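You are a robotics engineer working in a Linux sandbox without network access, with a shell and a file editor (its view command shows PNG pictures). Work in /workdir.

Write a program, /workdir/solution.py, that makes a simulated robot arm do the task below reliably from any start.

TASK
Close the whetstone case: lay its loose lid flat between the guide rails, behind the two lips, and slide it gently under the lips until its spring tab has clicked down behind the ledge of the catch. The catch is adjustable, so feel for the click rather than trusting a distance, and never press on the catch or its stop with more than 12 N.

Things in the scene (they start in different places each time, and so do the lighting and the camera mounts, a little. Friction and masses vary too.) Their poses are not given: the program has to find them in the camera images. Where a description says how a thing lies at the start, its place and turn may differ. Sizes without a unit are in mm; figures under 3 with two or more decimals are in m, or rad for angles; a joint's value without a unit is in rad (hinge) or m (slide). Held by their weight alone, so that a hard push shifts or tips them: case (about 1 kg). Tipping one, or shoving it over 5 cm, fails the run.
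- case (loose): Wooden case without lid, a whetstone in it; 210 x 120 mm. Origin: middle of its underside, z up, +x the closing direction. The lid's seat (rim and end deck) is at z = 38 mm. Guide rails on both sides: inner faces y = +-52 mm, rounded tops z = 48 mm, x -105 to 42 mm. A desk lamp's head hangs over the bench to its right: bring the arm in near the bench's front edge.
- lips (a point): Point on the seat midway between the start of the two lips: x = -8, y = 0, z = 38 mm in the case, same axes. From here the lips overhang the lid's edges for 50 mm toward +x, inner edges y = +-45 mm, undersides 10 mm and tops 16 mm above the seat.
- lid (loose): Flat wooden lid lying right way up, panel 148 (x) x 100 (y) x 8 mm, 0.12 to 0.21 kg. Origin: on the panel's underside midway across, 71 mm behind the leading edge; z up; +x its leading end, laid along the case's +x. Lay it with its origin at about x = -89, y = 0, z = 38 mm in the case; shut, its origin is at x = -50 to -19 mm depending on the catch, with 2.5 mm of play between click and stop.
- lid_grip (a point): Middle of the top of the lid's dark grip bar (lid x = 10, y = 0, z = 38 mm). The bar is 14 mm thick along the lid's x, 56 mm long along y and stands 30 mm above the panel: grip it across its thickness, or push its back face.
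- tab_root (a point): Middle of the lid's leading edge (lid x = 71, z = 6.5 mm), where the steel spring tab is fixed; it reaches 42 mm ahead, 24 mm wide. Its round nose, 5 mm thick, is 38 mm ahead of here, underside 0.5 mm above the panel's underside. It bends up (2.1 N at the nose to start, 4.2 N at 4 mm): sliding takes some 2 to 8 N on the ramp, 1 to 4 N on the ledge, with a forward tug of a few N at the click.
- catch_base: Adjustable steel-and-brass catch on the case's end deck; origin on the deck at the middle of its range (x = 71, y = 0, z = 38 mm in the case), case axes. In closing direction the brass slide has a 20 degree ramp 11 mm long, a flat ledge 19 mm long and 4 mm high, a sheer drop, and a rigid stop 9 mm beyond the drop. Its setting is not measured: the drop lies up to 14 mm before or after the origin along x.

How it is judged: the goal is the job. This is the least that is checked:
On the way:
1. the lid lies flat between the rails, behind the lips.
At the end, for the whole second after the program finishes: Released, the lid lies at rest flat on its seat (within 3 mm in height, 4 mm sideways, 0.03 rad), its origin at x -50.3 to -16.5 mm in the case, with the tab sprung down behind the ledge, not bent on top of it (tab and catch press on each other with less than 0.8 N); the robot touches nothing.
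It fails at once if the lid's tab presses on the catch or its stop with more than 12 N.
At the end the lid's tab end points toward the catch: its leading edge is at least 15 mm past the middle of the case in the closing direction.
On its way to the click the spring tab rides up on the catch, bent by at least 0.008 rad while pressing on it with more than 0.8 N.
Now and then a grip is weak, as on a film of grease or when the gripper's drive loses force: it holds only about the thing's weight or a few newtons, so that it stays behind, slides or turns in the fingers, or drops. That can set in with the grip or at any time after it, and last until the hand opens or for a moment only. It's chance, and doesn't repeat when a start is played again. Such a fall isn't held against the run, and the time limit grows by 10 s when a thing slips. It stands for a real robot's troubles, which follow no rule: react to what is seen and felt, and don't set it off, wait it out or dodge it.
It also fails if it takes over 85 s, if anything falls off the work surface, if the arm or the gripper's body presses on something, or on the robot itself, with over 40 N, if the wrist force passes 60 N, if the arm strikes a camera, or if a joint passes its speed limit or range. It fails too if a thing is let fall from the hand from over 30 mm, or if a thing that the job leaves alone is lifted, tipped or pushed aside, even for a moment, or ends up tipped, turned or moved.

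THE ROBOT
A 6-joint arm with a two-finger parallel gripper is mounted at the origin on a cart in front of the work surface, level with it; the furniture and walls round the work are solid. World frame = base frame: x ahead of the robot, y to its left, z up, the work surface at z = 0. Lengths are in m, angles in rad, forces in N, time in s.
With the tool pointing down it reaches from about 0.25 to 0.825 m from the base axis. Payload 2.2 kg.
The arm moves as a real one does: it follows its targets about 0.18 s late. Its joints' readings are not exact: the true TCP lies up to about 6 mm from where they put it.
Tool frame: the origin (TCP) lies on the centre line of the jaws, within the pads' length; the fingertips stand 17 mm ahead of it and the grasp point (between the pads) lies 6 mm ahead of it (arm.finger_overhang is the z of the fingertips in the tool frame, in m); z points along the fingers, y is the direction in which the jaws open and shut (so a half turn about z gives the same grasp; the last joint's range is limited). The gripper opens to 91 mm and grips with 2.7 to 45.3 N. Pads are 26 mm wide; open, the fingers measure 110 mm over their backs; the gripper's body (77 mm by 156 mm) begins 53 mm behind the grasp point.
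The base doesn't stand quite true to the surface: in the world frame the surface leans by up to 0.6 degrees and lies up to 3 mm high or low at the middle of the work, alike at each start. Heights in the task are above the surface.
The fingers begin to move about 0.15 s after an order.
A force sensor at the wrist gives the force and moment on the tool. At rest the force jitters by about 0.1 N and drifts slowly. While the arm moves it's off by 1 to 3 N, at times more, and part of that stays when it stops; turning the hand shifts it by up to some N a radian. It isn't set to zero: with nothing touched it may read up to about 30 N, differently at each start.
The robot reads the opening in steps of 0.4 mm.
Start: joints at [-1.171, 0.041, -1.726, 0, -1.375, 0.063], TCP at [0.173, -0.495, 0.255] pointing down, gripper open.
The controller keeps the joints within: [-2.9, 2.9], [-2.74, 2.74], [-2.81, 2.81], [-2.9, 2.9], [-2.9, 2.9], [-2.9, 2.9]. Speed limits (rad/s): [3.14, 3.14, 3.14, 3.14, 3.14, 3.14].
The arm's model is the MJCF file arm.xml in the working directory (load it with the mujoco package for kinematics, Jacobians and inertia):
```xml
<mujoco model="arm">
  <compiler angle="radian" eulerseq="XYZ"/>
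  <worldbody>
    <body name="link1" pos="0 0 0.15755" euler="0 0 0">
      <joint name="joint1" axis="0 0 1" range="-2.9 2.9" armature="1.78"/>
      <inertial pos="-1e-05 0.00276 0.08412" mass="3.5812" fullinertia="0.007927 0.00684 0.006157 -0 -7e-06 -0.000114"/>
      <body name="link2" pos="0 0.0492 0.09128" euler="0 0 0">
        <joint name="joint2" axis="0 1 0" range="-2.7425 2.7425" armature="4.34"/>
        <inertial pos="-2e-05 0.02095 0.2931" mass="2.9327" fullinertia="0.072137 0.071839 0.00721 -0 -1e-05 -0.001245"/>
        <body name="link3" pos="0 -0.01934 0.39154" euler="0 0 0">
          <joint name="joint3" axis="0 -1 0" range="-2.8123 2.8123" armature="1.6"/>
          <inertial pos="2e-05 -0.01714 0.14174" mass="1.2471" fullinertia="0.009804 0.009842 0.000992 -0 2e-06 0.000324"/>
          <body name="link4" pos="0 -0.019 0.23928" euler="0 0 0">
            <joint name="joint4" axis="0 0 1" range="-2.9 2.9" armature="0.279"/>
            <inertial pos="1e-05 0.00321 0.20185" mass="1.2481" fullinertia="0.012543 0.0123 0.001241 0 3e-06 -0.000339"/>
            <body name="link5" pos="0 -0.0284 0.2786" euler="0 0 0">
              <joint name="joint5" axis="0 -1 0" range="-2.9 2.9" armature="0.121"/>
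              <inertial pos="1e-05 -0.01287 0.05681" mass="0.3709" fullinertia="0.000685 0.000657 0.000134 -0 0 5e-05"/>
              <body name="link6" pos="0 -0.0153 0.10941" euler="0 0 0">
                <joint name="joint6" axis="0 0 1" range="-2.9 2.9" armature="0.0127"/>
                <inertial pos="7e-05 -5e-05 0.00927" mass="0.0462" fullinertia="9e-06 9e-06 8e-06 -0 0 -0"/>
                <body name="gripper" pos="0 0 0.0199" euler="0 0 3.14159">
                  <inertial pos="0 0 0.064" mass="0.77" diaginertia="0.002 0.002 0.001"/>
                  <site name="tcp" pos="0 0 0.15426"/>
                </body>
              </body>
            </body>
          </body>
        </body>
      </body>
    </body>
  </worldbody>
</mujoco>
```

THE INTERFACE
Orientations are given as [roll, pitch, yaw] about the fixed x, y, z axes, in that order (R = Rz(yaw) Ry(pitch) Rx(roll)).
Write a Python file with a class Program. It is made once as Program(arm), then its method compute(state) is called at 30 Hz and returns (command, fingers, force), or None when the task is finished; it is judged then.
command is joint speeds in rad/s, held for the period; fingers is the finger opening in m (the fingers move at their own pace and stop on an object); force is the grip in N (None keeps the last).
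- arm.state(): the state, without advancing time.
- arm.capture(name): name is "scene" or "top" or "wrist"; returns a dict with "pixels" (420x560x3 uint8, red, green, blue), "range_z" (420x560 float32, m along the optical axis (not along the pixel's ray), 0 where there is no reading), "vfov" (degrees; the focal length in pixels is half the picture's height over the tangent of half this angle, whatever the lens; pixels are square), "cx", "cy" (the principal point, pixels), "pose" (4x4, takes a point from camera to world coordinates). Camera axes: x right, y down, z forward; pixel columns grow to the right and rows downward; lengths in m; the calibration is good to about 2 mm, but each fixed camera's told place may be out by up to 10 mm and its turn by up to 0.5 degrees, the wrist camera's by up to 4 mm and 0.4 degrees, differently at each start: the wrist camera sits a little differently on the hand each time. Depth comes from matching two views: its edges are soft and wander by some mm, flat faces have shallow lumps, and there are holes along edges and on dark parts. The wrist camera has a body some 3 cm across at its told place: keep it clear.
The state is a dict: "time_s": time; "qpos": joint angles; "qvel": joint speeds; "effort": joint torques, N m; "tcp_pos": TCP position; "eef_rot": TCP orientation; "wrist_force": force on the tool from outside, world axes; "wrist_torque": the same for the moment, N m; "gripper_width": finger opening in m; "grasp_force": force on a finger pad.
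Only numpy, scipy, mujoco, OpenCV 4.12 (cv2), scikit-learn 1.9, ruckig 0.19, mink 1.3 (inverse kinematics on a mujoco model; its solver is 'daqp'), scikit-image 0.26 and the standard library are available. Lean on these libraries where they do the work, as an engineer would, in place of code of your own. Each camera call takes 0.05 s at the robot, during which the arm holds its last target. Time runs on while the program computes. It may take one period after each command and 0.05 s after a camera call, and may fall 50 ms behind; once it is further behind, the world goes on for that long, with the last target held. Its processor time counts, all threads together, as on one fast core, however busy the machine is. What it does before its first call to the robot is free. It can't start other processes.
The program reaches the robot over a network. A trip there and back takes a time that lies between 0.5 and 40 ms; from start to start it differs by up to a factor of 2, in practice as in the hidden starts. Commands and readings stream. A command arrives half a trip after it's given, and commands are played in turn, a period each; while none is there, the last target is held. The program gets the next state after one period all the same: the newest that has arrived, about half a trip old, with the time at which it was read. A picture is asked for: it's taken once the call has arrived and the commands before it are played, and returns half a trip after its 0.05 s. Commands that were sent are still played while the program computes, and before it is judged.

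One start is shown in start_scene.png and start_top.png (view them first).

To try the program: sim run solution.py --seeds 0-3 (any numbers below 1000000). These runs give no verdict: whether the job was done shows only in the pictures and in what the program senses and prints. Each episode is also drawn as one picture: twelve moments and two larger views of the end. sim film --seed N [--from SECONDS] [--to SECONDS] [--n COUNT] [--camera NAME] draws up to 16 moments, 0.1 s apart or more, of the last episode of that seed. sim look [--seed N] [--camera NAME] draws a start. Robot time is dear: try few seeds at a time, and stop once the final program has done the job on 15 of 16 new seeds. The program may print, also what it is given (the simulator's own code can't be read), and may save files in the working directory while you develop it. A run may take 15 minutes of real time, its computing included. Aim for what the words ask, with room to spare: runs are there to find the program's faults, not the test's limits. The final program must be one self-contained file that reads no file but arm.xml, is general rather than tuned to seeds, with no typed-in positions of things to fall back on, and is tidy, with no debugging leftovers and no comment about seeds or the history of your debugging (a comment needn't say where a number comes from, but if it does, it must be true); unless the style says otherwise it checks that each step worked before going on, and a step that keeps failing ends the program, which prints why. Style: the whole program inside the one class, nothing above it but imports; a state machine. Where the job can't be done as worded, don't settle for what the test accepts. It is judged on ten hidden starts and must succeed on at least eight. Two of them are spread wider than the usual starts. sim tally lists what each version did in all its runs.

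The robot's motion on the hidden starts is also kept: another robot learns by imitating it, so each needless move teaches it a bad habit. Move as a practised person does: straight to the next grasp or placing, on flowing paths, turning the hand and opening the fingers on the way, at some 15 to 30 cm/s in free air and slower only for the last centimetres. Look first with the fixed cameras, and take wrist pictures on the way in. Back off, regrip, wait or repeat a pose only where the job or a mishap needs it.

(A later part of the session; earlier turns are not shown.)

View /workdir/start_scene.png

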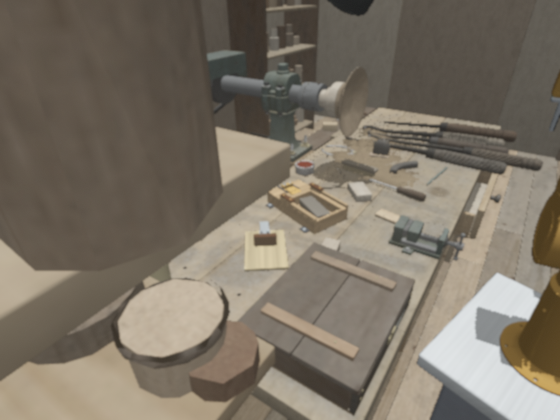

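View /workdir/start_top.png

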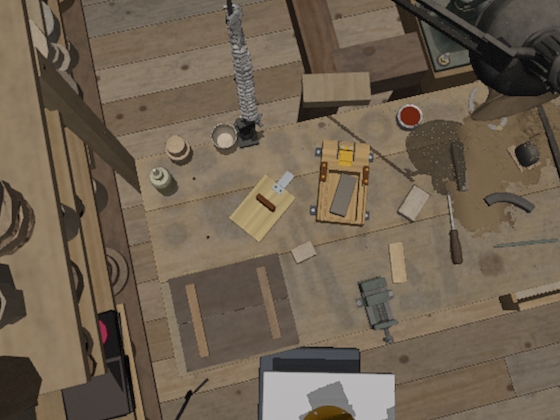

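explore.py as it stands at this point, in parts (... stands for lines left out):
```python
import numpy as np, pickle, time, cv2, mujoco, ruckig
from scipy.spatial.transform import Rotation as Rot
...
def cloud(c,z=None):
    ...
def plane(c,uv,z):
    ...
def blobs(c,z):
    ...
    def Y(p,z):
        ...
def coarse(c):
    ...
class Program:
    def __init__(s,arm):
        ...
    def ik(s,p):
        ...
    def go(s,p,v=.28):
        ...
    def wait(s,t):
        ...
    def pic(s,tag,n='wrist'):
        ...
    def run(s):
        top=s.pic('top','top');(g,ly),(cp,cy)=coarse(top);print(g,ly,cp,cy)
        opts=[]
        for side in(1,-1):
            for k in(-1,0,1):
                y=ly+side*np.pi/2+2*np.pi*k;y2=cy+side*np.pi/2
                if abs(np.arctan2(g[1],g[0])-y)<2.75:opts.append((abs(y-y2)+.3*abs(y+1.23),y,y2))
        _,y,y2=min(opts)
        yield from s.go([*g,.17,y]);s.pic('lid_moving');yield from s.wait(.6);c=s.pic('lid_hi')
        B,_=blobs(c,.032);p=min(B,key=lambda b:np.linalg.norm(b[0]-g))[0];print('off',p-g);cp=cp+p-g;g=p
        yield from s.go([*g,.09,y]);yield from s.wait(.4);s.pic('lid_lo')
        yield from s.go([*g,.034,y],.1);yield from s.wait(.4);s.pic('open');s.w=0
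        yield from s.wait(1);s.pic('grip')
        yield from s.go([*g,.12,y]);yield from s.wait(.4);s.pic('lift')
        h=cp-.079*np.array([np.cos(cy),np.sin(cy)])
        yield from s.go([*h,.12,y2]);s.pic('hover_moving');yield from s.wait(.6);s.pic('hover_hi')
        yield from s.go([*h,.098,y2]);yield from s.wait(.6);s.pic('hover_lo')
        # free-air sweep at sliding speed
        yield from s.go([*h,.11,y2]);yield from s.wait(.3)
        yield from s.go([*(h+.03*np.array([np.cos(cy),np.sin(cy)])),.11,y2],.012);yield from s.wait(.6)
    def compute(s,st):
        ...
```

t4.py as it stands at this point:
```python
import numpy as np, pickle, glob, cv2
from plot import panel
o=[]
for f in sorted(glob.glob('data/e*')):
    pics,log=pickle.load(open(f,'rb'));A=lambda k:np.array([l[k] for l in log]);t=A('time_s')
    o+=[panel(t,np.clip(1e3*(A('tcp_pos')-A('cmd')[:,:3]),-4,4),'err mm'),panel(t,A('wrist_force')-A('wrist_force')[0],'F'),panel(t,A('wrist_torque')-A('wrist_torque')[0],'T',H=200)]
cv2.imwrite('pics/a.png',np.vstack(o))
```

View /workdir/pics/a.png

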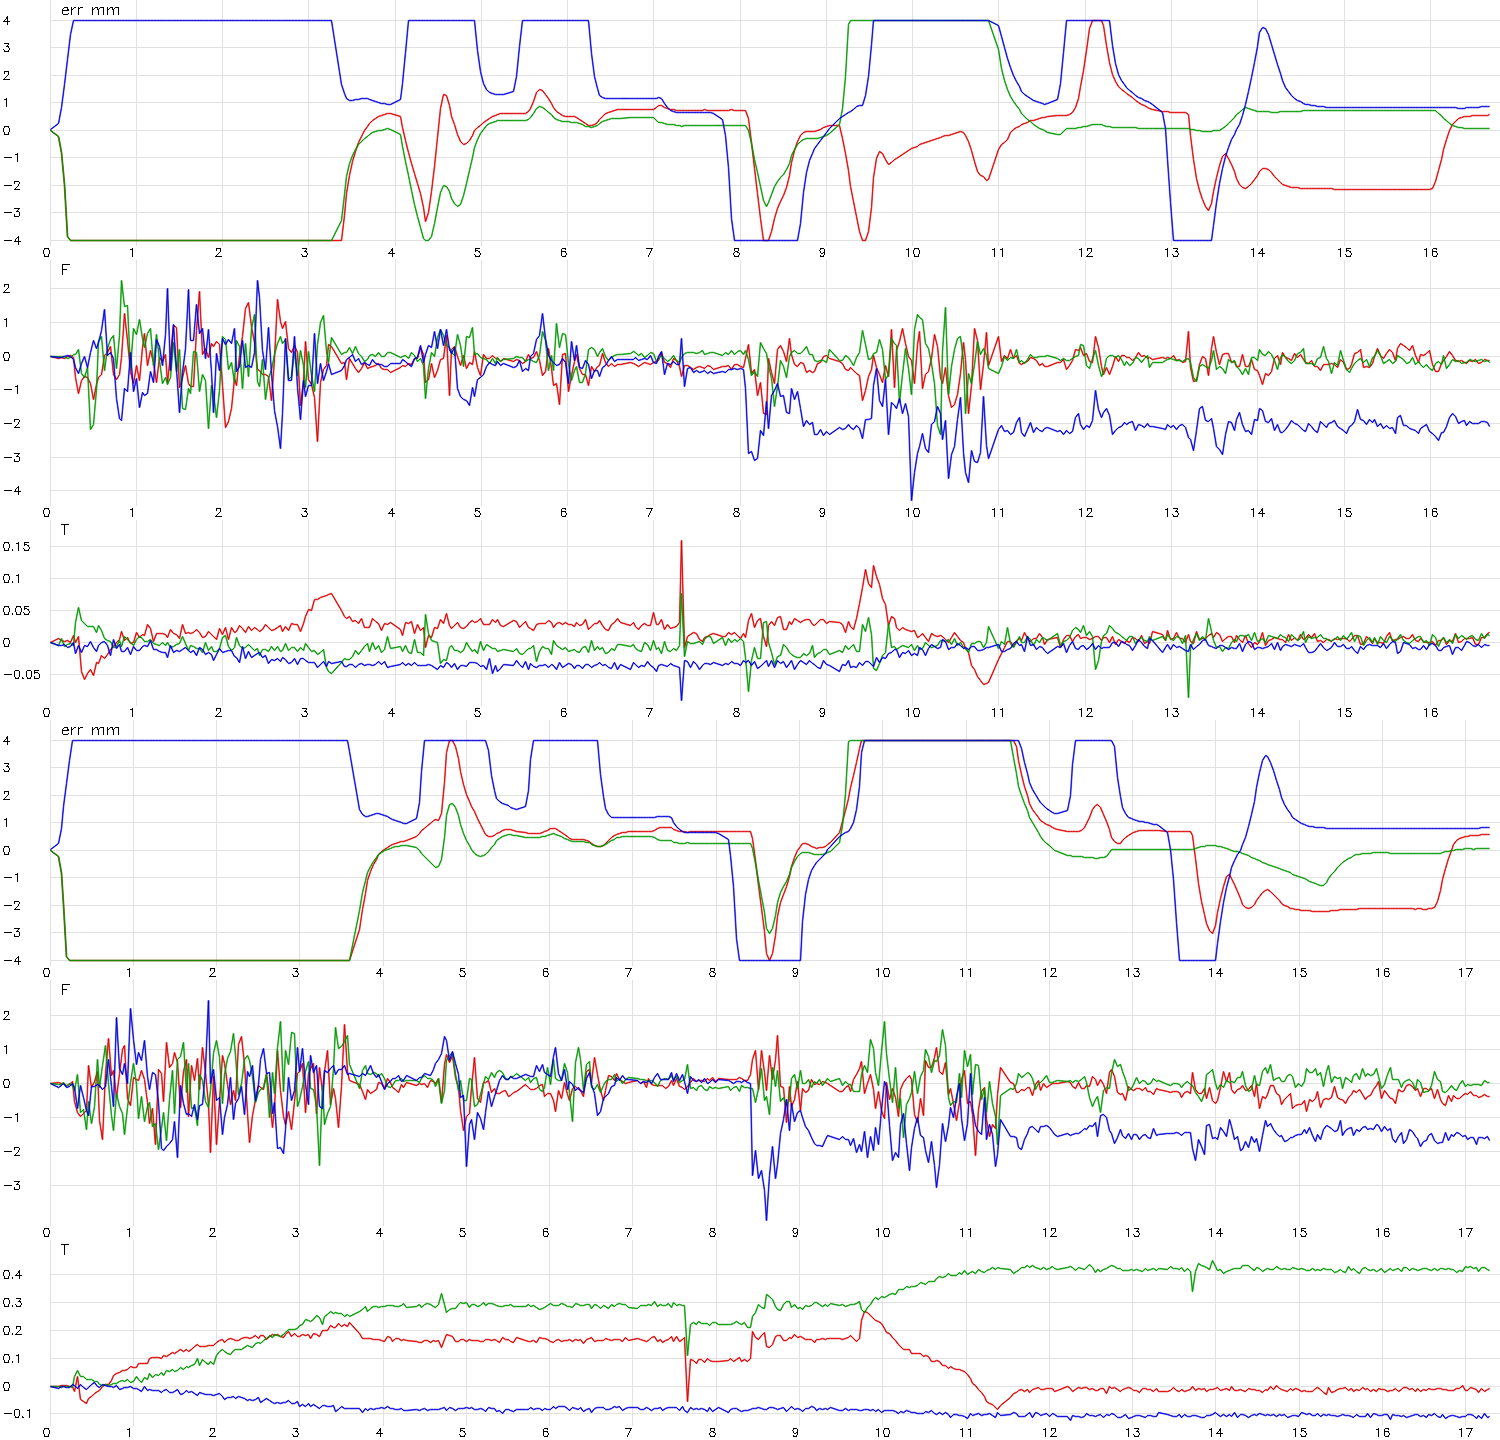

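```bash
cd /workdir; cat > solution.py <<'E'
import itertools
from types import SimpleNamespace

import cv2
import mujoco
import numpy as np
import ruckig
from scipy.optimize import least_squares
from scipy.spatial.transform import Rotation


class Program:
    """Lays the lid on the whetstone case and pushes it shut until the click is felt.

    States: survey > approach > descend > grip > lift > carry > lower > loosen > slide >
    seat > release > withdraw. A lost or badly laid lid leads to search, and from there
    back to approach. Poses are 4x4 matrices, lengths are in m unless marked mm.
    """

    DT = 1 / 30

    # Plan views for finding things: x range, y range, top (mm), yellowness, redness.
    # Later boxes are painted over earlier ones; the first is the bench round the thing.
    LID_PLAN = [(-92, 125, -64, 64, 0, 0, 0), (-77, 71, -50, 50, 8, 1, 0),
                (3, 17, -28, 28, 38, 1, 1), (52, 113, -12, 12, 8, -1.5, 0)]
    CASE_PLAN = [(-120, 120, -76, 76, 0, 0, 0), (-105, 105, -60, 60, 38, 1, 0),
                 (-105, 42, 52, 60, 47, 1, 0), (-105, 42, -60, -52, 47, 1, 0),
                 (-95, 36, -42, 42, 12, 1, 0), (-80, 20, -18, 18, 30, -0.5, 0),
                 (-8, 42, 45, 60, 54, 1.3, 1), (-8, 42, -60, -45, 54, 1.3, 1),
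                 (52, 88, -16, 16, 42, 2.5, 0)]
    # Boxes (mm) whose outlines are fitted: the channel they show in, and brighter (+1) or darker.
    LID_EDGES = [((-77, -50, 0), (71, 50, 8), "yellow", 1),
                 ((-77, -50, 7), (71, 50, 8), "depth", -1),
                 ((3.5, -27.5, 8), (16.5, 27.5, 37.5), "red", 1),
                 ((71, -12, 5.5), (113, 12, 7), "yellow", -1)]
    CASE_EDGES = [((-105, -60, 0), (105, 60, 38), "yellow", 1),
                  ((-8, 45, 48), (42, 60, 54), "red", 1),
                  ((-8, -60, 48), (42, -45, 54), "red", 1)]
    # Level faces (mm) that are fitted to the depth: x range, y range, height.
    LID_FACES = [(-70, -8, -42, 42, 8), (28, 64, 20, 42, 8), (28, 64, -42, -20, 8)]
    CASE_FACES = [(50, 98, 28, 54, 38), (50, 98, -54, -28, 38), (-2, 36, 50, 55, 54),
                  (-2, 36, -55, -50, 54), (-110, 60, 85, 100, 0), (-110, 60, -100, -85, 0)]
    MAP_ORIGIN, MAP_SHAPE, MAP_CELL = np.array([0.15, -0.65]), (190, 325), 0.004

    SEAT_Z = 0.038
    BAR_X, BAR_THICKNESS = 0.010, 0.014
    LAY_X = -0.088                  # lid origin in the case when it is laid down
    SHUT_X = (-0.050, -0.019)       # the same when shut, over the catch's range
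    TIP_GAP = 0.007                 # fingertips above the lid's panel
    VIEW_HEIGHT = 0.12              # hand above the grasp for the look at the lid
    OPEN, CAGE = 0.046, 0.0165      # finger openings: to go round the bar, to push it
    GRIP_FORCE = 35.0
    FAST = 0.28
    MAX_TRIES = 5

    def __init__(self, arm):
        cv2.setNumThreads(1)
        self.arm = arm
        self.model = mujoco.MjModel.from_xml_path("arm.xml")
        self.data = mujoco.MjData(self.model)
        self.otg = ruckig.Ruckig(6, self.DT)
        self.path = ruckig.InputParameter(6)
        self.path_out = ruckig.OutputParameter(6)
        self.path.max_acceleration = [0.8] * 3 + [4.0] * 3
        self.path.max_jerk = [6.0] * 3 + [30.0] * 3
        self.lid_shape = self.make_shape(self.LID_PLAN, self.LID_EDGES, self.LID_FACES,
                                         [(self.BAR_X, 0)], tilt=0.3)
        self.case_shape = self.make_shape(self.CASE_PLAN, self.CASE_EDGES, self.CASE_FACES,
                                          [(0.017, 0.0525), (0.017, -0.0525)], tilt=0.004)

    # ---------------------------------------------------------------- geometry

    @staticmethod
    def pose(position, angles=(0, 0, 0)):
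        matrix = np.eye(4)
        matrix[:3, :3] = Rotation.from_euler("xyz", angles).as_matrix()
        matrix[:3, 3] = position
        return matrix

    @staticmethod
    def apply(pose, points):
        return points @ pose[:3, :3].T + pose[:3, 3]

    @staticmethod
    def yaw_of(pose):
        return np.arctan2(pose[1, 0], pose[0, 0])

    @staticmethod
    def tilt_of(pose):
        return np.arccos(min(1.0, abs(pose[2, 2])))

    @staticmethod
    def wrap(angle):
        return (angle + np.pi) % (2 * np.pi) - np.pi

    # -------------------------------------------------------------- perception

    @staticmethod
    def grid(x0, x1, y0, y1, step):
        xs = np.linspace(x0, x1, int((x1 - x0) / step) + 2)
        ys = np.linspace(y0, y1, int((y1 - y0) / step) + 2)
        return np.stack(np.meshgrid(xs, ys), -1).reshape(-1, 2)

    def make_shape(self, plan, boxes, faces, anchors, tilt):
        """Turn a thing's description into sample points for find() and fit()."""
        xy = self.grid(*plan[0][:4], 7)
        looks = np.zeros((len(xy), 3))
        for x0, x1, y0, y1, *values in plan:
            looks[np.all((xy >= (x0, y0)) & (xy <= (x1, y1)), axis=1)] = values
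        heights = looks[:, 0] / 1000
        looks -= looks.mean(0)
        outlines = []
        for low, high, channel, sign in boxes:
            corners, rows = np.array([low, high]) / 1000, []
            for axis, i, j in itertools.product(range(3), range(2), range(2)):
                a, b = (axis + 1) % 3, (axis + 2) % 3
                for along in np.arange(corners[0, axis] + 0.003, corners[1, axis] - 0.002, 0.004):
                    row = np.zeros((4, 3))      # point, direction, normals of the two faces
                    row[0, [axis, a, b]] = along, corners[i, a], corners[j, b]
                    row[1, axis], row[2, a], row[3, b] = 1, 2 * i - 1, 2 * j - 1
                    rows.append(row)
            outlines.append((np.array(rows), channel, sign))
        tops = [np.insert(self.grid(*face[:4], 10), 2, face[4], axis=1) for face in faces]
        return SimpleNamespace(xy=xy / 1000, heights=heights, outlines=outlines, tilt=tilt,
                               looks=looks / np.linalg.norm(looks, axis=0),
                               tops=np.vstack(tops) / 1000, anchors=np.array(anchors))

    def look(self, camera):
        """Take a picture; colours become log ratios, which shadows hardly change."""
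        shot = self.arm.capture(camera)
        red, green, blue = cv2.split(cv2.log(cv2.blur(shot["pixels"].astype("f4"), (3, 3)) + 2))
        depth = cv2.medianBlur(shot["range_z"], 3)
        valid = (depth > 0).astype("f4")
        filled = cv2.blur(depth, (7, 7)) / np.maximum(cv2.blur(valid, (7, 7)), 1e-3)
        return SimpleNamespace(
            red=red - green, yellow=green - blue, depth=np.where(depth > 0, depth, filled),
            pose=np.array(shot["pose"]), centre=np.array([shot["cx"], shot["cy"]]),
            focal=depth.shape[0] / 2 / np.tan(np.radians(shot["vfov"]) / 2))

    @staticmethod
    def project(view, points):
        local = (points - view.pose[:3, 3]) @ view.pose[:3, :3]
        return local[:, :2] / local[:, 2:] * view.focal + view.centre, local[:, 2]

    @staticmethod
    def rays(view, pixels):
        return np.c_[(pixels - view.centre) / view.focal, np.ones(len(pixels))] @ view.pose[:3, :3].T

    @staticmethod
    def sample(image, pixels):
        """Interpolate an image at an (n, m, 2) array of pixels; 0 outside it."""
        return cv2.remap(image, pixels.astype("f4"), None, cv2.INTER_LINEAR)

    def plan_view(self, view):
        """Height, yellowness and redness of the bench, seen from straight above."""
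        rows, cols = np.nonzero(view.depth > 0)
        points = view.pose[:3, 3] + self.rays(view, np.c_[cols, rows]) * view.depth[rows, cols, None]
        cells = np.rint((points[:, :2] - self.MAP_ORIGIN) / self.MAP_CELL).astype(int)
        keep = np.all((cells >= 0) & (cells < self.MAP_SHAPE), axis=1)
        keep &= (points[:, 2] > -0.04) & (points[:, 2] < min(0.2, view.pose[2, 3] - 0.17))
        index = np.ravel_multi_index(cells[keep].T, self.MAP_SHAPE)
        values = np.c_[points[:, 2], view.yellow[rows, cols], view.red[rows, cols]][keep]
        bench = np.median(values[::7], axis=0)

        def gather(weights):
            total = np.bincount(index, weights, np.prod(self.MAP_SHAPE)).reshape(self.MAP_SHAPE)
            return cv2.GaussianBlur(total.astype("f4"), (0, 0), 0.6)

        count = np.maximum(gather(None), 1e-3)
        layers = np.dstack([gather(column) / count for column in (values - bench).T])
        return SimpleNamespace(layers=layers, bench_z=bench[0])

    def match(self, plan, shape, guesses):
        """Correlation of the plan view with a shape at each (x, y, yaw)."""
        spots = guesses[:, :1] + 1j * guesses[:, 1:2] + np.exp(1j * guesses[:, 2:]) * (shape.xy @ (1, 1j))
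        cells = (np.dstack([spots.imag, spots.real]) - self.MAP_ORIGIN[::-1]) / self.MAP_CELL
        seen = self.sample(plan.layers, cells)
        scores = []
        for k in range(3):
            layer = seen[..., k] - seen[..., k].mean(1, keepdims=True)
            scores.append(layer @ shape.looks[:, k] / (np.linalg.norm(layer, axis=1) + 1e-6))
        return np.mean(scores, axis=0)

    def find(self, view, plan, shape):
        """Search the plan view for a thing, starting from dark red spots; None if absent."""
        red = plan.layers[..., 2].copy()
        spots = cv2.GaussianBlur(red, (0, 0), 2.5) - cv2.GaussianBlur(red, (0, 0), 7)
        peaks = np.argwhere((spots == cv2.dilate(spots, np.ones((7, 7)))) & (spots > 0.015))
        if len(peaks) == 0:
            return None
        peaks = peaks[np.argsort(-spots[tuple(peaks.T)])[:20]] * self.MAP_CELL + self.MAP_ORIGIN
        yaws = np.arange(36) * np.pi / 18
        offsets = (shape.anchors @ (1, 1j))[:, None] * np.exp(1j * yaws)
        origins = (peaks @ (1, 1j))[:, None, None] - offsets
        guesses = np.c_[origins.real.ravel(), origins.imag.ravel(), np.resize(yaws, origins.size)]
        nudges = np.array(list(itertools.product((-1, 0, 1), repeat=3))) * (0.008, 0.008, 0.09)
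        for scale, count in ((1, 8), (1, 3), (0.5, 2), (0.25, 1)):
            best = guesses[np.argsort(-self.match(plan, shape, guesses))[:count]]
            guesses = (best[:, None] + scale * nudges).reshape(-1, 3)
        scores = self.match(plan, shape, guesses)
        self.dbg = scores.max()
        if scores.max() < 0.4:
            return None
        x, y, yaw = guesses[scores.argmax()]
        return self.pose((x, y, plan.bench_z), (0, 0, yaw))

    def edge_planes(self, view, shape, pose, reach):
        """Pair outline points with the planes through the camera in which edges are seen."""
        eye = view.pose[:3, 3]
        own_eye = (eye - pose[:3, 3]) @ pose[:3, :3]
        found = []
        for rows, channel, sign in shape.outlines:
            facing = np.einsum("nij,nj->ni", rows[:, 2:], own_eye - rows[:, 0]) > 0
            rows = rows[facing[:, 0] != facing[:, 1]]
            points = self.apply(pose, rows[:, 0])
            along, outward = rows[:, 1] @ pose[:3, :3].T, (rows[:, 2] + rows[:, 3]) @ pose[:3, :3].T
            pixels, depth = self.project(view, points)
            tangent = self.project(view, points + 1e-3 * along)[0] - pixels
            normal = tangent[:, ::-1] * (1, -1) / np.linalg.norm(tangent, axis=1, keepdims=True)
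            outside = self.project(view, points + 1e-3 * outward)[0] - pixels
            normal *= np.sign(np.sum(normal * outside, axis=1, keepdims=True))
            half = int(np.clip(reach * view.focal / depth.mean(), 2, 40)) + 3
            steps = np.arange(-half, half + 1)
            lines = pixels[:, None] + normal[:, None] * steps[:, None]
            profile = self.sample(getattr(view, channel), lines)
            step = sign * (profile[:, :-4] + profile[:, 1:-3] - profile[:, 3:-1] - profile[:, 4:]) / 2
            top = (rows[:, 0, 2].max() - rows[:, 0, 2]) * 1.1
            hidden = self.sample(view.depth, lines) < (depth - top - 0.008 - reach)[:, None]
            step[cv2.dilate(hidden.astype("u1"), np.ones((1, 7)))[:, 2:-2] > 0] = 0
            peak = np.argmax(step[:, 1:-1], axis=1) + 1
            before, at, after = (step[np.arange(len(step)), peak + k] for k in (-1, 0, 1))
            good = (at > (0.003 if channel == "depth" else 0.07)) & (at >= np.maximum(before, after))
            shift = steps[peak + 2] + 0.5 * (after - before) / np.maximum(2 * at - before - after, 1e-6)
            planes = np.cross(self.rays(view, pixels + normal * shift[:, None]), along)
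            planes /= np.linalg.norm(planes, axis=1, keepdims=True)
            weight = np.full(len(rows), 0.5 if channel == "depth" else 1.0)
            found.append(np.c_[rows[:, 0], planes, planes @ eye, weight][good])
        return np.vstack(found)

    def face_planes(self, view, shape, pose, reach):
        """Pair points on level faces with the planes through their depth readings."""
        pixels, depth = self.project(view, self.apply(pose, shape.tops))
        seen = self.sample(view.depth, pixels[None])[0]
        hits = view.pose[:3, 3] + self.rays(view, pixels) * seen[:, None]
        up = np.tile(pose[:3, 2], (len(hits), 1))
        rows = np.c_[shape.tops, up, hits @ pose[:3, 2], np.ones(len(hits))]
        return rows[np.abs(seen - depth) < 0.004 + 1.5 * reach]

    def fit(self, view, shape, pose, reaches=(0.012, 0.006, 0.003, 0.002)):
        """Refine a pose on the picture's edges and depth; None if they don't bear it out."""
        for reach in reaches:
            edges = self.edge_planes(view, shape, pose, reach)
            faces = self.face_planes(view, shape, pose, reach)
            if len(edges) < 20 or len(faces) < 10:
                return None
            rows = np.vstack([edges, faces])
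            levers, normals, weights = rows[:, :3] @ pose[:3, :3].T, rows[:, 3:6], rows[:, 7]
            gaps = np.sum((levers + pose[:3, 3]) * normals, axis=1) - rows[:, 6]
            slopes = np.c_[normals, np.cross(levers, normals)]
            scale = reach / 4
            damping = np.diag([0.05] * 3 + [2 * scale / shape.tilt] * 2 + [0.005])
            matrix = np.vstack([slopes * weights[:, None], damping])
            offset = np.r_[gaps * weights, damping @ (0, 0, 0, -pose[1, 2], pose[0, 2], 0)]
            change = least_squares(lambda d: matrix @ d + offset, np.zeros(6), lambda d: matrix.copy(),
                                   loss="cauchy", f_scale=scale, x_scale="jac", ftol=1e-3, gtol=None,
                                   max_nfev=12).x
            pose = pose.copy()
            pose[:3, :3] = Rotation.from_rotvec(change[3:]).as_matrix() @ pose[:3, :3]
            pose[:3, 3] += change[:3]
        close = np.abs(gaps + slopes @ change) < 0.0015
        self.dbg = (len(edges), close[:len(edges)].sum(), len(faces), close[len(edges):].sum())
        self.dbg_rows = np.c_[rows, gaps + slopes @ change]
        if close[:len(edges)].sum() < 25 or close[len(edges):].sum() < 10:
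            return None
        return pose
E
cat > t5.py <<'E'
import numpy as np, pickle, glob, cv2, time
from solution import Program
np.set_printoptions(precision=4,suppress=True,linewidth=150)
class A:
    finger_overhang=.017
    def capture(s,n): return s.c
a=A();p=Program(a)
def V(c): a.c=c; return p.look('x')
def S(T): return None if T is None else np.r_[T[:3,3]*1e3,__import__('scipy').spatial.transform.Rotation.from_matrix(T[:3,:3]).as_euler('xyz')*1e3].round(1)
def draw(im,v,shape,T):
    if T is None:return
    for rows,ch,_ in shape.outlines:
        if ch=='depth':continue
        for u in p.project(v,p.apply(T,rows[:,0]))[0]: cv2.circle(im,tuple((u*16).astype(int).tolist()),10,(255,0,0) if shape is p.lid_shape else (0,255,0),-1,16,4)
if __name__=='__main__':
  for f in sorted(glob.glob('data/g*')):
    t=time.process_time();v=V(pickle.load(open(f,'rb'))['top']);pl=p.plan_view(v);t1=time.process_time()
    L=p.find(v,pl,p.lid_shape);s1=p.dbg;C=p.find(v,pl,p.case_shape);print(S(L),round(s1,2),S(C),round(p.dbg,2),round(t1-t,3),round(time.process_time()-t1,3))
  out=[]
  for f in sorted(glob.glob('data/e*')):
    pics,log=pickle.load(open(f,'rb'));D={c['tag']:c for c in pics}
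    v=V(D['top']);pl=p.plan_view(v);L=p.find(v,pl,p.lid_shape);C=p.find(v,pl,p.case_shape);print('top',S(L),S(C))
    c=D['lid_hi'];mount=np.linalg.inv(p.pose(c['st2']['tcp_pos'],c['st2']['eef_rot']))@c['pose']
    row=[]
    for c in pics[1:]:
        t=time.process_time();v=V(c);tool=v.pose@np.linalg.inv(mount);im=c['pixels'][...,::-1].copy()
        if c['tag']=='lid_moving':
            L2=p.find(v,p.plan_view(v),p.lid_shape);print('find',S(L2),p.dbg);C[:3,3]+=L2[:3,3]-L[:3,3];L=L2
        if c['tag'][:4] in('lift','hove'):L=tool@H
        L=p.fit(v,p.lid_shape,L);H=np.linalg.inv(tool)@L;print(c['tag'],S(L),S(np.linalg.inv(H)),p.dbg,round(time.process_time()-t,3));draw(im,v,p.lid_shape,L)
        if c['tag'][:4]=='hove':
            C2=p.fit(v,p.case_shape,C);print('   case',S(C2),p.dbg);draw(im,v,p.case_shape,C2)
        if c['tag'] in('lid_moving','lift','hover_lo'):row.append(im)
    out.append(np.hstack(row))
  cv2.imwrite('pics/a.png',np.vstack(out))
E
OMP_NUM_THREADS=1 python t5.py
```

View /workdir/pics/a.png

```text
[  559.6   359.7     9.1     0.      0.  -1007.7] 0.85 [617.  -53.5   9.1   0.    0.   67.5] 0.75 0.031 0.073
[  543.    254.7     3.      0.      0.  -1069.7] 0.86 [ 626.4  -75.3    3.     0.     0.  -129.5] 0.74 0.022 0.046
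[ 547.7  246.2    7.3    0.     0.  1632.8] 0.86 [ 648.   -46.9    7.3    0.     0.  -236.6] 0.76 0.023 0.046
[568.6 312.6   0.9   0.    0.  371.6] 0.8 [530.4  -4.7   0.9   0.    0.  174.5] 0.68 0.022 0.043
[  478.3   333.8    -3.      0.      0.  -1418.8] 0.81 [ 524.1  -28.8   -3.     0.     0.  -264.5] 0.77 0.024 0.047
[  550.4   307.7    -8.8     0.      0.  -2201.4] 0.82 [584.4  95.3  -8.8   0.    0.   62. ] 0.81 0.023 0.043
[ 530.   150.    11.9    0.     0.  1660.8] 0.82 [596.1 -41.2  11.9   0.    0.  309.5] 0.72 0.022 0.043
[  549.4   321.4     4.4     0.      0.  -2702.5] 0.85 [ 626.4  -79.3    4.4    0.     0.  -107. ] 0.77 0.023 0.044
top [ 547.7  246.2    7.3    0.     0.  1632.8] [ 648.   -46.9    7.3    0.     0.  -236.6]
find [ 549.7  260.2    1.1    0.     0.  1632.8] 0.8019330160229717
lid_moving [ 550.7  262.     1.1   -2.    -3.1 1628.7] [  -10.4    17.1   172.3  3139.2     0.7 -1584.8] (294, np.int64(293), 120, np.int64(120)) 0.043
lid_hi [ 550.5  261.9    1.    -3.    -2.8 1627.7] [   -3.      7.2   169.9  3140.      0.7 -1557.8] (285, np.int64(284), 120, np.int64(120)) 0.009
lid_lo [ 550.4  261.8    1.1   -2.9   -3.4 1628.3] [   10.2    -2.3    90.1  3139.2     1.1 -1557.9] (261, np.int64(260), 106, np.int64(106)) 0.009
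open [ 550.1  261.7    1.2   -1.4   -3.4 1628.5] [   10.2    -2.5    33.9  3139.2    -0.5 -1558.2] (181, np.int64(180), 94, np.int64(94)) 0.009
grip [ 550.2  262.3    1.2   -1.8   -3.  1637.9] [    9.2    -2.5    33.4  3138.5     0.3 -1567.3] (185, np.int64(183), 95, np.int64(94)) 0.009
lift [ 549.8  262.1   86.8    0.3   -3.4 1638.8] [    9.2    -2.3    33.3  3137.6    -1.  -1568.4] (189, np.int64(177), 96, np.int64(95)) 0.009
hover_moving [ 571.1   -3.1   91.4    1.1   -7.9 -209.7] [    9.2    -2.3    33.3  3137.2    -1.1 -1568.8] (162, np.int64(156), 96, np.int64(94)) 0.009
   case [ 652.   -36.6    2.4   -0.2   -6.  -234.3] (89, np.int64(87), 69, np.int64(69))
hover_hi [ 573.3   -9.5   87.5   -0.9   -5.3 -241.8] [    9.2    -2.3    33.3  3137.8     0.5 -1568.3] (155, np.int64(148), 95, np.int64(94)) 0.009
   case [ 652.   -36.6    2.6    1.5   -6.8 -237.7] (96, np.int64(92), 68, np.int64(68))
hover_lo [ 573.5   -9.3   65.6    1.2   -7.2 -244. ] [    9.2    -2.3    33.3  3136.2    -0.5 -1566.8] (162, np.int64(158), 94, np.int64(94)) 0.01
   case [ 652.4  -36.6    3.1    4.5   -9.2 -236.9] (75, np.int64(75), 52, np.int64(52))
top [  559.6   359.7     9.1     0.      0.  -1007.7] [617.  -53.5   9.1   0.    0.   67.5]
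find [  551.    358.7    -0.4     0.      0.  -1002.2] 0.8367325569078673
lid_moving [  553.4   356.1    -1.1     4.4    -4.2 -1013.5] [   15.7    -5.4   174.  -3137.1    -0.8  1550.7] (300, np.int64(292), 120, np.int64(120)) 0.041
lid_hi [  553.2   355.8    -1.1     5.1    -4.1 -1015. ] [   13.9     3.9   172.  -3137.3     3.4  1576.6] (280, np.int64(273), 120, np.int64(120)) 0.009
lid_lo [  552.7   356.1    -1.1     4.6    -4.2 -1014.2] [   10.8     3.4    92.4 -3137.1     2.3  1576. ] (264, np.int64(260), 98, np.int64(97)) 0.009
open [  552.4   356.2    -1.1     3.     -5.5 -1013.7] [   10.9     3.3    36.2 -3135.9     0.9  1575.4] (209, np.int64(209), 87, np.int64(86)) 0.01
grip [  552.8   355.5    -1.      0.2    -4.7 -1012.9] [   10.3     3.1    35.6 -3137.6    -1.1  1575.2] (188, np.int64(187), 91, np.int64(91)) 0.009
lift [  552.4   355.2    84.5     2.7    -4.6 -1013. ] [   10.3     3.2    35.6 -3137.7     2.2  1575.1] (192, np.int64(184), 92, np.int64(90)) 0.01
hover_moving [533.5 -51.   90.1   0.5  -9.7  30. ] [   10.1     3.1    35.6 -3137.2     1.6  1575.6] (163, np.int64(159), 92, np.int64(91)) 0.01
   case [613.5 -56.9   0.5  -5.6  -6.   66.9] (137, np.int64(136), 121, np.int64(120))
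hover_hi [528.8 -59.7  85.6   1.   -6.2  58.8] [   10.1     3.1    35.5 -3137.3     2.   1575.5] (168, np.int64(162), 91, np.int64(91)) 0.01
   case [613.6 -56.6   0.5  -5.5  -5.3  65.9] (134, np.int64(130), 121, np.int64(118))
hover_lo [528.8 -59.6  63.2   1.9  -5.2  58. ] [   10.1     3.1    35.6 -3138.2     2.   1575.6] (166, np.int64(162), 92, np.int64(91)) 0.01
   case [614.6 -56.5   0.5  -5.1  -4.8  65. ] (132, np.int64(131), 104, np.int64(103))
```

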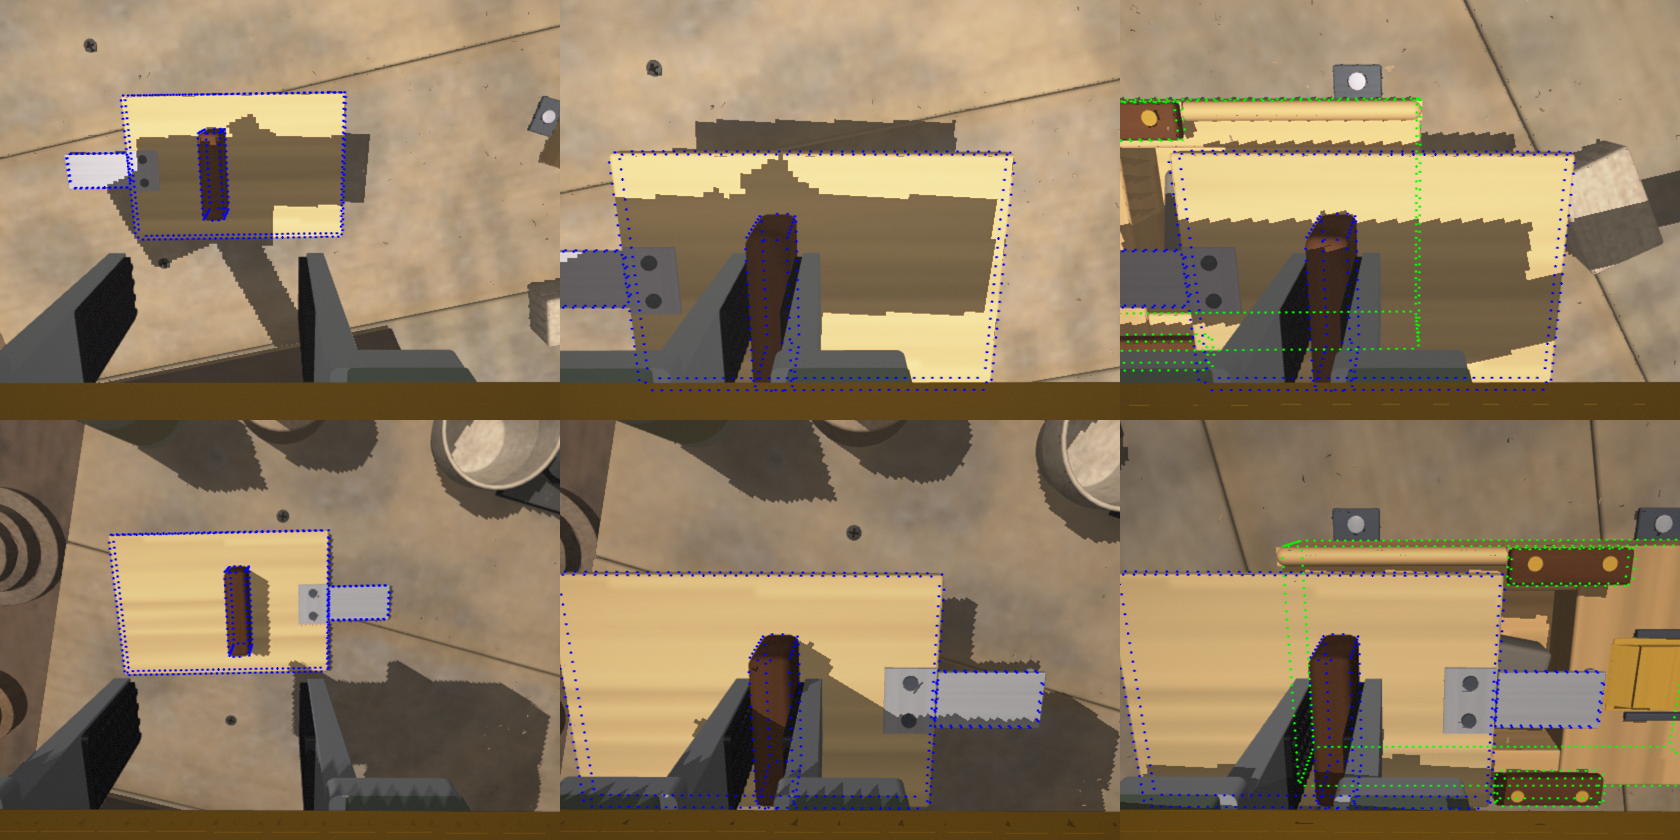

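```bash
cd /workdir; cp solution.py percept_only.py; python - <<'E'
s=open('solution.py').read()
s=s.replace('''[(0.017, 0.0525), (0.017, -0.0525)], tilt=0.004)
''','''[(0.017, 0.0525), (0.017, -0.0525)], tilt=0.004)
        self.state, self.fresh, self.since = self.survey, True, 0.0
        self.joints = None
        self.opening = self.OPEN
        self.tries = 0

    def compute(self, state):
        self.now = state["time_s"]
        self.tool = self.pose(state["tcp_pos"], state["eef_rot"])
        self.force, self.moment = np.array(state["wrist_force"]), np.array(state["wrist_torque"])
        self.width, self.pad_force = state["gripper_width"], state["grasp_force"]
        if self.joints is None:
            self.joints = np.array(state["qpos"])
            self.path.current_position = self.path.target_position = self.coordinates(self.tool)
            self.path.max_velocity = [self.FAST] * 6
        entering, self.fresh = self.fresh, False
        self.state(entering)
        if self.state is None:
            return None
        return self.step(), self.opening, self.GRIP_FORCE

    def enter(self, state):
        self.state, self.fresh, self.since = state, True, self.now

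    def give_up(self, why):
        print(f"Stopped: {why}.")
        self.state = None

    def retry(self, why):
        """Let go, find the lid again and start over, unless that has happened too often."""
        self.tries += 1
        if self.tries >= self.MAX_TRIES:
            return self.give_up(f"{why}, after {self.tries} tries")
        print(f"Trying again: {why}.")
        self.enter(self.search)

    # ------------------------------------------------------------------ states

    def survey(self, entering):
        """Find the case and the lid with the top camera."""
        view = self.look("top")
        self.bench = self.plan_view(view)
        self.case = self.find(view, self.bench, self.case_shape)
        self.lid = self.find(view, self.bench, self.lid_shape)
        if self.case is None or self.lid is None:
            if self.now > 3:
                self.give_up("the top camera doesn't show both the case and the lid")
            return
        self.mount = np.linalg.inv(self.tool) @ self.arm.capture("wrist")["pose"]
        self.top_shift = None
        self.enter(self.approach)

    def approach(self, entering):
        """Swing over the lid and take a wrist picture of it on the way down."""
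        if entering:
            self.choose_grasp()
            self.aim(self.lid @ self.grasp, self.FAST, above=self.VIEW_HEIGHT)
        goal = self.lid @ self.grasp
        if self.distance(self.planned(), goal) < 0.06:
            self.aim_height(goal[2, 3] + 0.06, 0.15)
        if self.distance(self.tool, goal) > 0.025 or self.turn(self.tool, goal) > 0.25:
            return
        lid = self.locate_lid(self.look("wrist"))
        if lid is None:
            return self.retry("the wrist camera doesn't show the lid")
        if self.top_shift is None:
            # The top camera's mounting error moves the case as it moved the lid.
            self.top_shift = lid[:3, 3] - self.lid[:3, 3]
            self.case[:3, 3] += self.top_shift
        self.lid = lid
        self.enter(self.descend)

    def descend(self, entering):
        """Bring the open fingers down round the grip bar."""
        goal = self.lid @ self.grasp
        if entering:
            self.aim(goal, 0.15, level=True)
            self.rest_force = self.force
        lined_up = self.distance(self.planned(), goal) < 0.008 and self.turn(self.planned(), goal) < 0.1
        self.sink(goal[2, 3] + (0 if lined_up else 0.035), 0.04)
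        if np.linalg.norm(self.force - self.rest_force) > 12:
            return self.retry("the fingers struck something on the way to the bar")
        if np.linalg.norm(self.tool[:3, 3] - goal[:3, 3]) < 0.005 or self.now - self.since > 4:
            self.enter(self.loosen if self.is_laid() else self.grip)

    def grip(self, entering):
        """Shut the fingers on the bar."""
        if entering:
            self.opening, self.held_since = 0.0, None
        if self.lid_lost() or self.now - self.since > 2:
            return self.retry("the fingers didn't shut on the bar")
        if self.width > self.BAR_THICKNESS + 0.002:
            return
        self.held_since = self.held_since or self.now
        if self.now - self.held_since > 0.12:
            self.in_hand = np.linalg.inv(self.grasp)
            self.enter(self.lift)

    def lift(self, entering):
        """Raise the lid until it clears whatever lies on its way to the case."""
        if entering:
            self.carry_z = self.clear_height() + self.grasp[2, 3]
            self.aim_height(self.carry_z, 0.2)
        if self.lid_lost():
            return self.retry("the lid stayed behind")
        self.lid = self.tool @ self.in_hand
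        if self.planned()[2, 3] > self.carry_z - 0.025:
            self.enter(self.carry)

    def carry(self, entering):
        """Bring the lid over its place, and measure both lid and case in one picture."""
        goal = self.laying_pose()
        if entering:
            self.aim(goal, self.FAST, level=True)
            self.rest_force = self.force
        if self.lid_lost():
            return self.retry("the lid fell from the fingers")
        if np.linalg.norm(self.force - self.rest_force) > 20:
            return self.retry("the lid struck something on the way")
        self.lid = self.tool @ self.in_hand
        if self.distance(self.planned(), goal) < 0.03 and self.turn(self.planned(), goal) < 0.3:
            self.aim_height(goal[2, 3] + 0.04, 0.12)
        if self.distance(self.tool, goal) > 0.015 or self.turn(self.tool, goal) > 0.1:
            return
        if self.measure_both():
            self.enter(self.lower)
        elif self.now - self.since > 6:
            self.give_up("the wrist camera doesn't show the held lid over the case")

    def lower(self, entering):
        """Lower the lid between the rails until the seat is felt."""
        goal = self.laying_pose()
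        if entering:
            self.aim(goal, 0.08, level=True)
            self.rest_force = self.force
        if self.lid_lost():
            return self.retry("the lid fell from the fingers")
        lined_up = self.distance(self.planned(), goal) < 0.002 and self.turn(self.planned(), goal) < 0.02
        self.sink(goal[2, 3] + (-0.004 if lined_up else 0.02), 0.006, slowest_at=goal[2, 3])
        self.lid = self.tool @ self.in_hand
        height = self.tool[2, 3] - goal[2, 3]
        if height > 0.014:
            self.rest_force = 0.8 * self.rest_force + 0.2 * self.force
        pressed = self.force[2] - self.rest_force[2]
        if pressed > (2.0 if height < 0.004 else 5.0) or height < -0.002 or self.now - self.since > 5:
            self.enter(self.loosen)

    def loosen(self, entering):
        """Leave the bar a little play so that the lid settles, and check how it lies."""
        if entering:
            self.opening = self.CAGE
            self.aim_height(self.tool[2, 3], 0.05)
        if self.now - self.since < 0.35 or self.width > self.CAGE + 0.002:
            if self.now - self.since > 2:
                self.retry("the fingers didn't come to the bar")
            return
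        view = self.look("wrist")
        lid, case = self.locate_lid(view), self.fit(view, self.case_shape, self.case)
        if lid is None:
            return self.retry("the lid isn't where it was laid")
        self.lid, self.case = lid, self.case if case is None else case
        if not self.is_laid():
            return self.retry("the lid doesn't lie flat between the rails")
        self.enter(self.slide)

    def slide(self, entering):
        """Push the bar's back face, feeling for the ramp, the ledge and the click."""
        axis = self.case[:3, 0]
        if entering:
            self.rest_force, self.rest_moment = self.force, self.moment
            self.feel, self.ramp_x = [], None
        x = self.pushed_x(self.tool)
        self.push_to(self.SHUT_X[1] + 0.004, 0.02 if x < -0.064 else 0.008)
        self.feel.append((x, (self.rest_force - self.force) @ axis))
        xs, pushes = np.array(self.feel).T
        push = pushes[-3:].mean()
        if self.ramp_x is None and push > 1.6:
            self.ramp_x = x
        if pushes[-1] > 9:
            return self.enter(self.release)
        if self.ramp_x is not None and x > self.ramp_x + 0.022:
            ledge = np.median(pushes[(xs > x - 0.008) & (xs < x - 0.002)])
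            if push < 0.5 * ledge:
                self.click_x = x
                return self.enter(self.seat)
            if push > ledge + 2.5:
                return self.enter(self.release)
        if self.now - self.since > 12:
            return self.enter(self.release)

    def seat(self, entering):
        """Go on by the little that lets the nose down behind the ledge, short of the stop."""
        if entering:
            self.push_to(self.click_x + 0.002, 0.008)
        if self.now - self.since > 0.5:
            self.enter(self.release)

    def release(self, entering):
        """Open the fingers clear of the bar."""
        if entering:
            self.opening = 0.034
            self.push_to(self.pushed_x(self.tool) - 0.001, 0.02)
        if self.width > 0.024 or self.now - self.since > 1.5:
            self.enter(self.withdraw)

    def withdraw(self, entering):
        """Rise clear of the lid and check that it has stayed shut."""
        if entering:
            self.lid = self.case @ self.pose((self.pushed_x(self.tool), 0, self.SEAT_Z))
            self.aim_height(self.tool[2, 3] + 0.07, 0.2)
        if self.now - self.since < 0.8:
            return
        view = self.look("wrist")
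        self.lid, self.case = self.locate_lid(view), self.fit(view, self.case_shape, self.case)
        print(self.lid_in_case())
        self.state = None

    def search(self, entering):
        """Open the hand, rise and look where the lid has come to lie."""
        self.give_up("search")

    # ---------------------------------------------------------- lid, case, hand

    def choose_grasp(self):
        """Of the two grasps across the bar, take the one that needs the least turning."""
        options = []
        for side in (-1, 1):
            grasp = self.pose((self.BAR_X, 0, 0.008 + self.TIP_GAP + self.arm.finger_overhang),
                              (np.pi, 0, side * np.pi / 2))
            here = self.path.current_position[5]
            x, y, *_, pick = self.coordinates(self.lid @ grasp)
            lay = self.coordinates(self.case @ grasp)[5]
            beyond_range = max(0, abs(np.arctan2(y, x) - pick) - 2.65)
            options.append((abs(pick - lay) + 0.5 * abs(pick - here) + 100 * beyond_range, side, grasp))
        self.grasp = min(options)[2]

    def lid_lost(self):
        return self.width < self.BAR_THICKNESS - 0.004

    def lid_in_case(self):
        return np.linalg.inv(self.case) @ self.lid

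    def is_laid(self):
        """Whether the lid lies flat on its seat between the rails, tab first."""
        lid = self.lid_in_case()
        return (-0.11 < lid[0, 3] < 0 and abs(lid[1, 3]) < 0.005 and abs(lid[2, 3] - self.SEAT_Z) < 0.003
                and self.tilt_of(lid) < 0.04 and abs(self.yaw_of(lid)) < 0.07)

    def laying_pose(self):
        return self.case @ self.pose((self.LAY_X, 0, self.SEAT_Z)) @ np.linalg.inv(self.in_hand)

    def pushed_x(self, tool):
        """Where the lid's origin is along the case when the rear finger bears on the bar."""
        play = (self.CAGE - self.BAR_THICKNESS) / 2
        return (tool[:3, 3] - self.case[:3, 3]) @ self.case[:3, 0] - self.BAR_X - play

    def push_to(self, x, speed):
        play = (self.CAGE - self.BAR_THICKNESS) / 2
        self.aim(self.case @ self.pose((x + play, 0, self.SEAT_Z)) @ self.grasp, speed)

    def locate_lid(self, view):
        """The lid's pose in a wrist picture: near where it is expected, or else anywhere."""
        lid = self.fit(view, self.lid_shape, self.lid)
        if lid is None:
            guess = self.find(view, self.plan_view(view), self.lid_shape)
            lid = None if guess is None else self.fit(view, self.lid_shape, guess)
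        return lid

    def measure_both(self):
        view = self.look("wrist")
        tool = view.pose @ np.linalg.inv(self.mount)
        self.lid = tool @ self.in_hand
        lid, case = self.locate_lid(view), self.fit(view, self.case_shape, self.case)
        if lid is None or case is None:
            return False
        self.lid, self.case, self.in_hand = lid, case, np.linalg.inv(tool) @ lid
        return True

    def clear_height(self):
        """Height of the lid's underside that clears all that its carry sweeps over."""
        start = self.coordinates(self.lid @ self.grasp)
        end = self.coordinates(self.laying_pose())
        outline = np.vstack([self.grid(-0.092, 0.086, -0.065, 0.065, 0.008),
                             self.grid(0.086, 0.128, -0.027, 0.027, 0.008)])
        outline = np.insert(outline, 2, 0, axis=1)
        swept = np.array([self.apply(self.pose(c[:3], c[3:]) @ self.in_hand, outline)[:, :2]
                          for c in np.linspace(start, end, 20)])
        cells = (swept - self.top_shift[:2] - self.MAP_ORIGIN) / self.MAP_CELL
        heights = cv2.medianBlur(self.bench.layers[..., 0].copy(), 3)
        highest = max(self.sample(heights, cells[..., ::-1]).max(), 0.054)
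        return max(self.case[2, 3] + highest, self.lid[2, 3] + 0.02) + 0.025

    # ------------------------------------------------------------------ motion

    def coordinates(self, tool):
        """Position, roll, pitch and yaw, unwrapped so that the last joint stays in range."""
        roll, pitch, yaw = Rotation.from_matrix(tool[:3, :3]).as_euler("xyz")
        bearing = np.arctan2(tool[1, 3], tool[0, 3])
        return np.r_[tool[:3, 3], roll % (2 * np.pi), pitch, bearing + self.wrap(yaw - bearing)]

    def planned(self):
        return self.pose(self.path.current_position[:3], self.path.current_position[3:])

    def aim(self, tool, speed, above=0.0, level=False):
        """Head for a pose in a straight line; if level, the height keeps its own course."""
        target = self.coordinates(tool) + (0, 0, above, 0, 0, 0)
        way = np.abs(target[:3] - self.path.current_position[:3]) * (1, 1, not level)
        limits = np.r_[speed * np.maximum(way / (np.linalg.norm(way) + 1e-9), 0.4), 0.8, 0.8, 1.7]
        timing = [ruckig.Synchronization.Phase] * 6
        if level:
            target[2], limits[2] = self.path.target_position[2], self.path.max_velocity[2]
            timing[2] = ruckig.Synchronization.No
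        self.path.target_position, self.path.max_velocity = target, limits
        self.path.per_dof_synchronization = timing

    def aim_height(self, z, speed):
        """Change the height that is aimed at, leaving the rest of the move as it is."""
        target, limits = list(self.path.target_position), list(self.path.max_velocity)
        timing = [ruckig.Synchronization.Phase] * 6
        target[2], limits[2], timing[2] = z, speed, ruckig.Synchronization.No
        self.path.target_position, self.path.max_velocity = target, limits
        self.path.per_dof_synchronization = timing

    def sink(self, z, slowest, slowest_at=None):
        """Go down to a height, ever more slowly as it comes near."""
        gap = self.path.current_position[2] - (z if slowest_at is None else slowest_at)
        self.aim_height(z, np.clip(3.5 * gap, slowest, 0.16))

    def step(self):
        """Advance the path by one period and return the joint speeds that follow it."""
        self.otg.update(self.path, self.path_out)
        self.path_out.pass_to_input(self.path)
        goal, joints, jacobian = self.planned(), self.joints.copy(), np.zeros((6, 6))
        for _ in range(3):
            self.data.qpos[:] = joints
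            mujoco.mj_kinematics(self.model, self.data)
            mujoco.mj_comPos(self.model, self.data)
            mujoco.mj_jacSite(self.model, self.data, jacobian[:3], jacobian[3:], 0)
            turn = Rotation.from_matrix(goal[:3, :3] @ self.data.site_xmat[0].reshape(3, 3).T)
            error = np.r_[goal[:3, 3] - self.data.site_xpos[0], turn.as_rotvec()]
            joints += np.linalg.solve(jacobian.T @ jacobian + 1e-5 * np.eye(6), jacobian.T @ error)
        joints = np.clip(joints, *(0.985 * self.model.jnt_range.T))
        speeds = (joints - self.joints) / self.DT
        speeds /= max(1.0, np.abs(speeds).max() / 2.5)
        self.joints += speeds * self.DT
        return speeds
''')
s=s.replace('''    @staticmethod
    def wrap(''','''    @staticmethod
    def distance(a, b):
        """Distance between two poses as seen from above."""
        return np.linalg.norm(a[:2, 3] - b[:2, 3])

    @staticmethod
    def turn(a, b):
        return Rotation.from_matrix(a[:3, :3].T @ b[:3, :3]).magnitude()

    @staticmethod
    def wrap(''')
open('solution.py','w').write(s)
E
cat > devtail.py <<'E'

import pickle, time
Base=Program
class Spy:
    def __init__(s,arm,pics): s.a=arm;s.pics=pics;s.finger_overhang=arm.finger_overhang;s.tag=''
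    def capture(s,n):
        c=s.a.capture(n);s.pics.append(dict(c,tag=s.tag,cam=n));return c
    def state(s): return s.a.state()
class Program(Base):
    def __init__(s,arm):
        s.pics=[];s.log=[];s.last=None
        super().__init__(Spy(arm,s.pics))
    def hook(s,st,r): return r
    def compute(s,st):
        name=s.state.__name__;s.arm.tag=name
        try: r=super().compute(st)
        except Exception:
            import traceback;traceback.print_exc();r=None
        if r is not None: r=s.hook(st,r)
        if name!=s.last:
            s.last=name;e=''
            if name in('lower','slide','descend'):
                T=s.lid_in_case();e=str(np.r_[T[:3,3]*1e3,Rotation.from_matrix(T[:3,:3]).as_euler('xyz')*1e3].round(1).tolist())
            print(f"{st['time_s']:.2f} {name} {e}",end='\n' if e else ' | ')
        s.log.append(dict(st,name=name,cmd=np.array(s.path.current_position),case=getattr(s,'case',None)))
        if r is None:
            fn=f'data/r{time.time()%1e6:.2f}.pkl';print('\n',fn)
            try:
                T=s.lid_in_case();print('final',np.r_[T[:3,3]*1e3,Rotation.from_matrix(T[:3,:3]).as_euler('xyz')*1e3].round(1).tolist(),'ramp',s.ramp_x,'click',getattr(s,'click_x',None))
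            except Exception: pass
            pickle.dump((s.pics,s.log),open(fn,'wb'))
        return r
E
cat solution.py devtail.py > dev.py; sim run dev.py --seeds 0-2
```

```text
seed 0: ran (16.76 s, 0.11 s of it while the program computed)
  peaks (forces smoothed over 0.04 s; joint_speed as a share of its limit): {'wrist_N': 10.14, 'joint_speed': 0.23}
  printed:
    0.00 survey  | 0.30 approach  | 4.08 descend [92.7, 305.8, 0.0, -3.1, -8.5, 191.8]
    5.18 grip  | 5.85 lift  | 6.45 carry  | 8.33 lower [-80.0, 5.6, 88.4, -0.4, -2.4, -6.9]
    10.37 loosen  | 10.82 slide [-87.0, -0.1, 37.8, -3.3, -0.4, 1.6]
    13.69 seat  | 14.22 release  | 14.56 withdraw  | [[ 9.99997878e-01 -1.71761336e-03 -1.13777870e-03 -4.88480930e-02]
     [ 1.71862674e-03  9.99998127e-01  8.90285420e-04  3.68498024e-04]
     [ 1.13624740e-03 -8.92238948e-04  9.99998956e-01  3.80605979e-02]
     [ 0.00000000e+00  0.00000000e+00  0.00000000e+00  1.00000000e+00]]
    
     data/r220006.07.pkl
    final [-48.8, 0.4, 38.1, -0.9, -1.1, 1.7] ramp -0.07357045772551205 click -0.050864220799910285
seed 1: ran (5.75 s, 0.08 s of it while the program computed)
  peaks (forces smoothed over 0.04 s; joint_speed as a share of its limit): {'wrist_N': 57.38, 'joint_speed': 0.23}
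  printed:
    0.00 survey  | 0.25 approach  | 3.73 descend [-125.3, 316.5, 0.0, 3.0, -1.7, -906.8]
    Trying again: the fingers struck something on the way to the bar.
    Stopped: search.
    4.42 search  | 
     data/r219998.19.pkl
seed 2: ran (18.99 s, 0.07 s of it while the program computed)
  peaks (forces smoothed over 0.04 s; joint_speed as a share of its limit): {'wrist_N': 8.67, 'joint_speed': 0.37}
  printed:
    0.00 survey  | 0.26 approach  | 4.11 descend [-29.4, 416.1, 0.0, 4.9, -4.1, -1080.9]
    5.31 grip  | 5.97 lift  | 6.51 carry  | 8.55 lower [-84.7, 2.7, 84.3, -5.5, -6.1, -16.0]
    10.42 loosen  | 10.87 slide [-89.0, -1.3, 38.0, -0.7, -2.7, 1.7]
    15.97 seat  | 16.50 release  | 16.83 withdraw  | [[ 9.96365506e-01  8.51793299e-02 -5.09308832e-04 -2.91182860e-02]
     [-8.51798855e-02  9.96364875e-01 -1.19259089e-03  6.39574775e-03]
     [ 4.05873339e-04  1.23163929e-03  9.99999159e-01  3.81688698e-02]
     [ 0.00000000e+00  0.00000000e+00  0.00000000e+00  1.00000000e+00]]
    
     data/r220008.10.pkl
    final [-29.1, 6.4, 38.2, 1.2, -0.4, -85.3] ramp -0.05699533303280005 click -0.0339502113231355
seed 0 drawn, picture: /workdir/pics/film_14_0.png
seed 1 drawn, picture: /workdir/pics/film_14_1.png
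seed 2 drawn, picture: /workdir/pics/film_14_2.png
3 run
```

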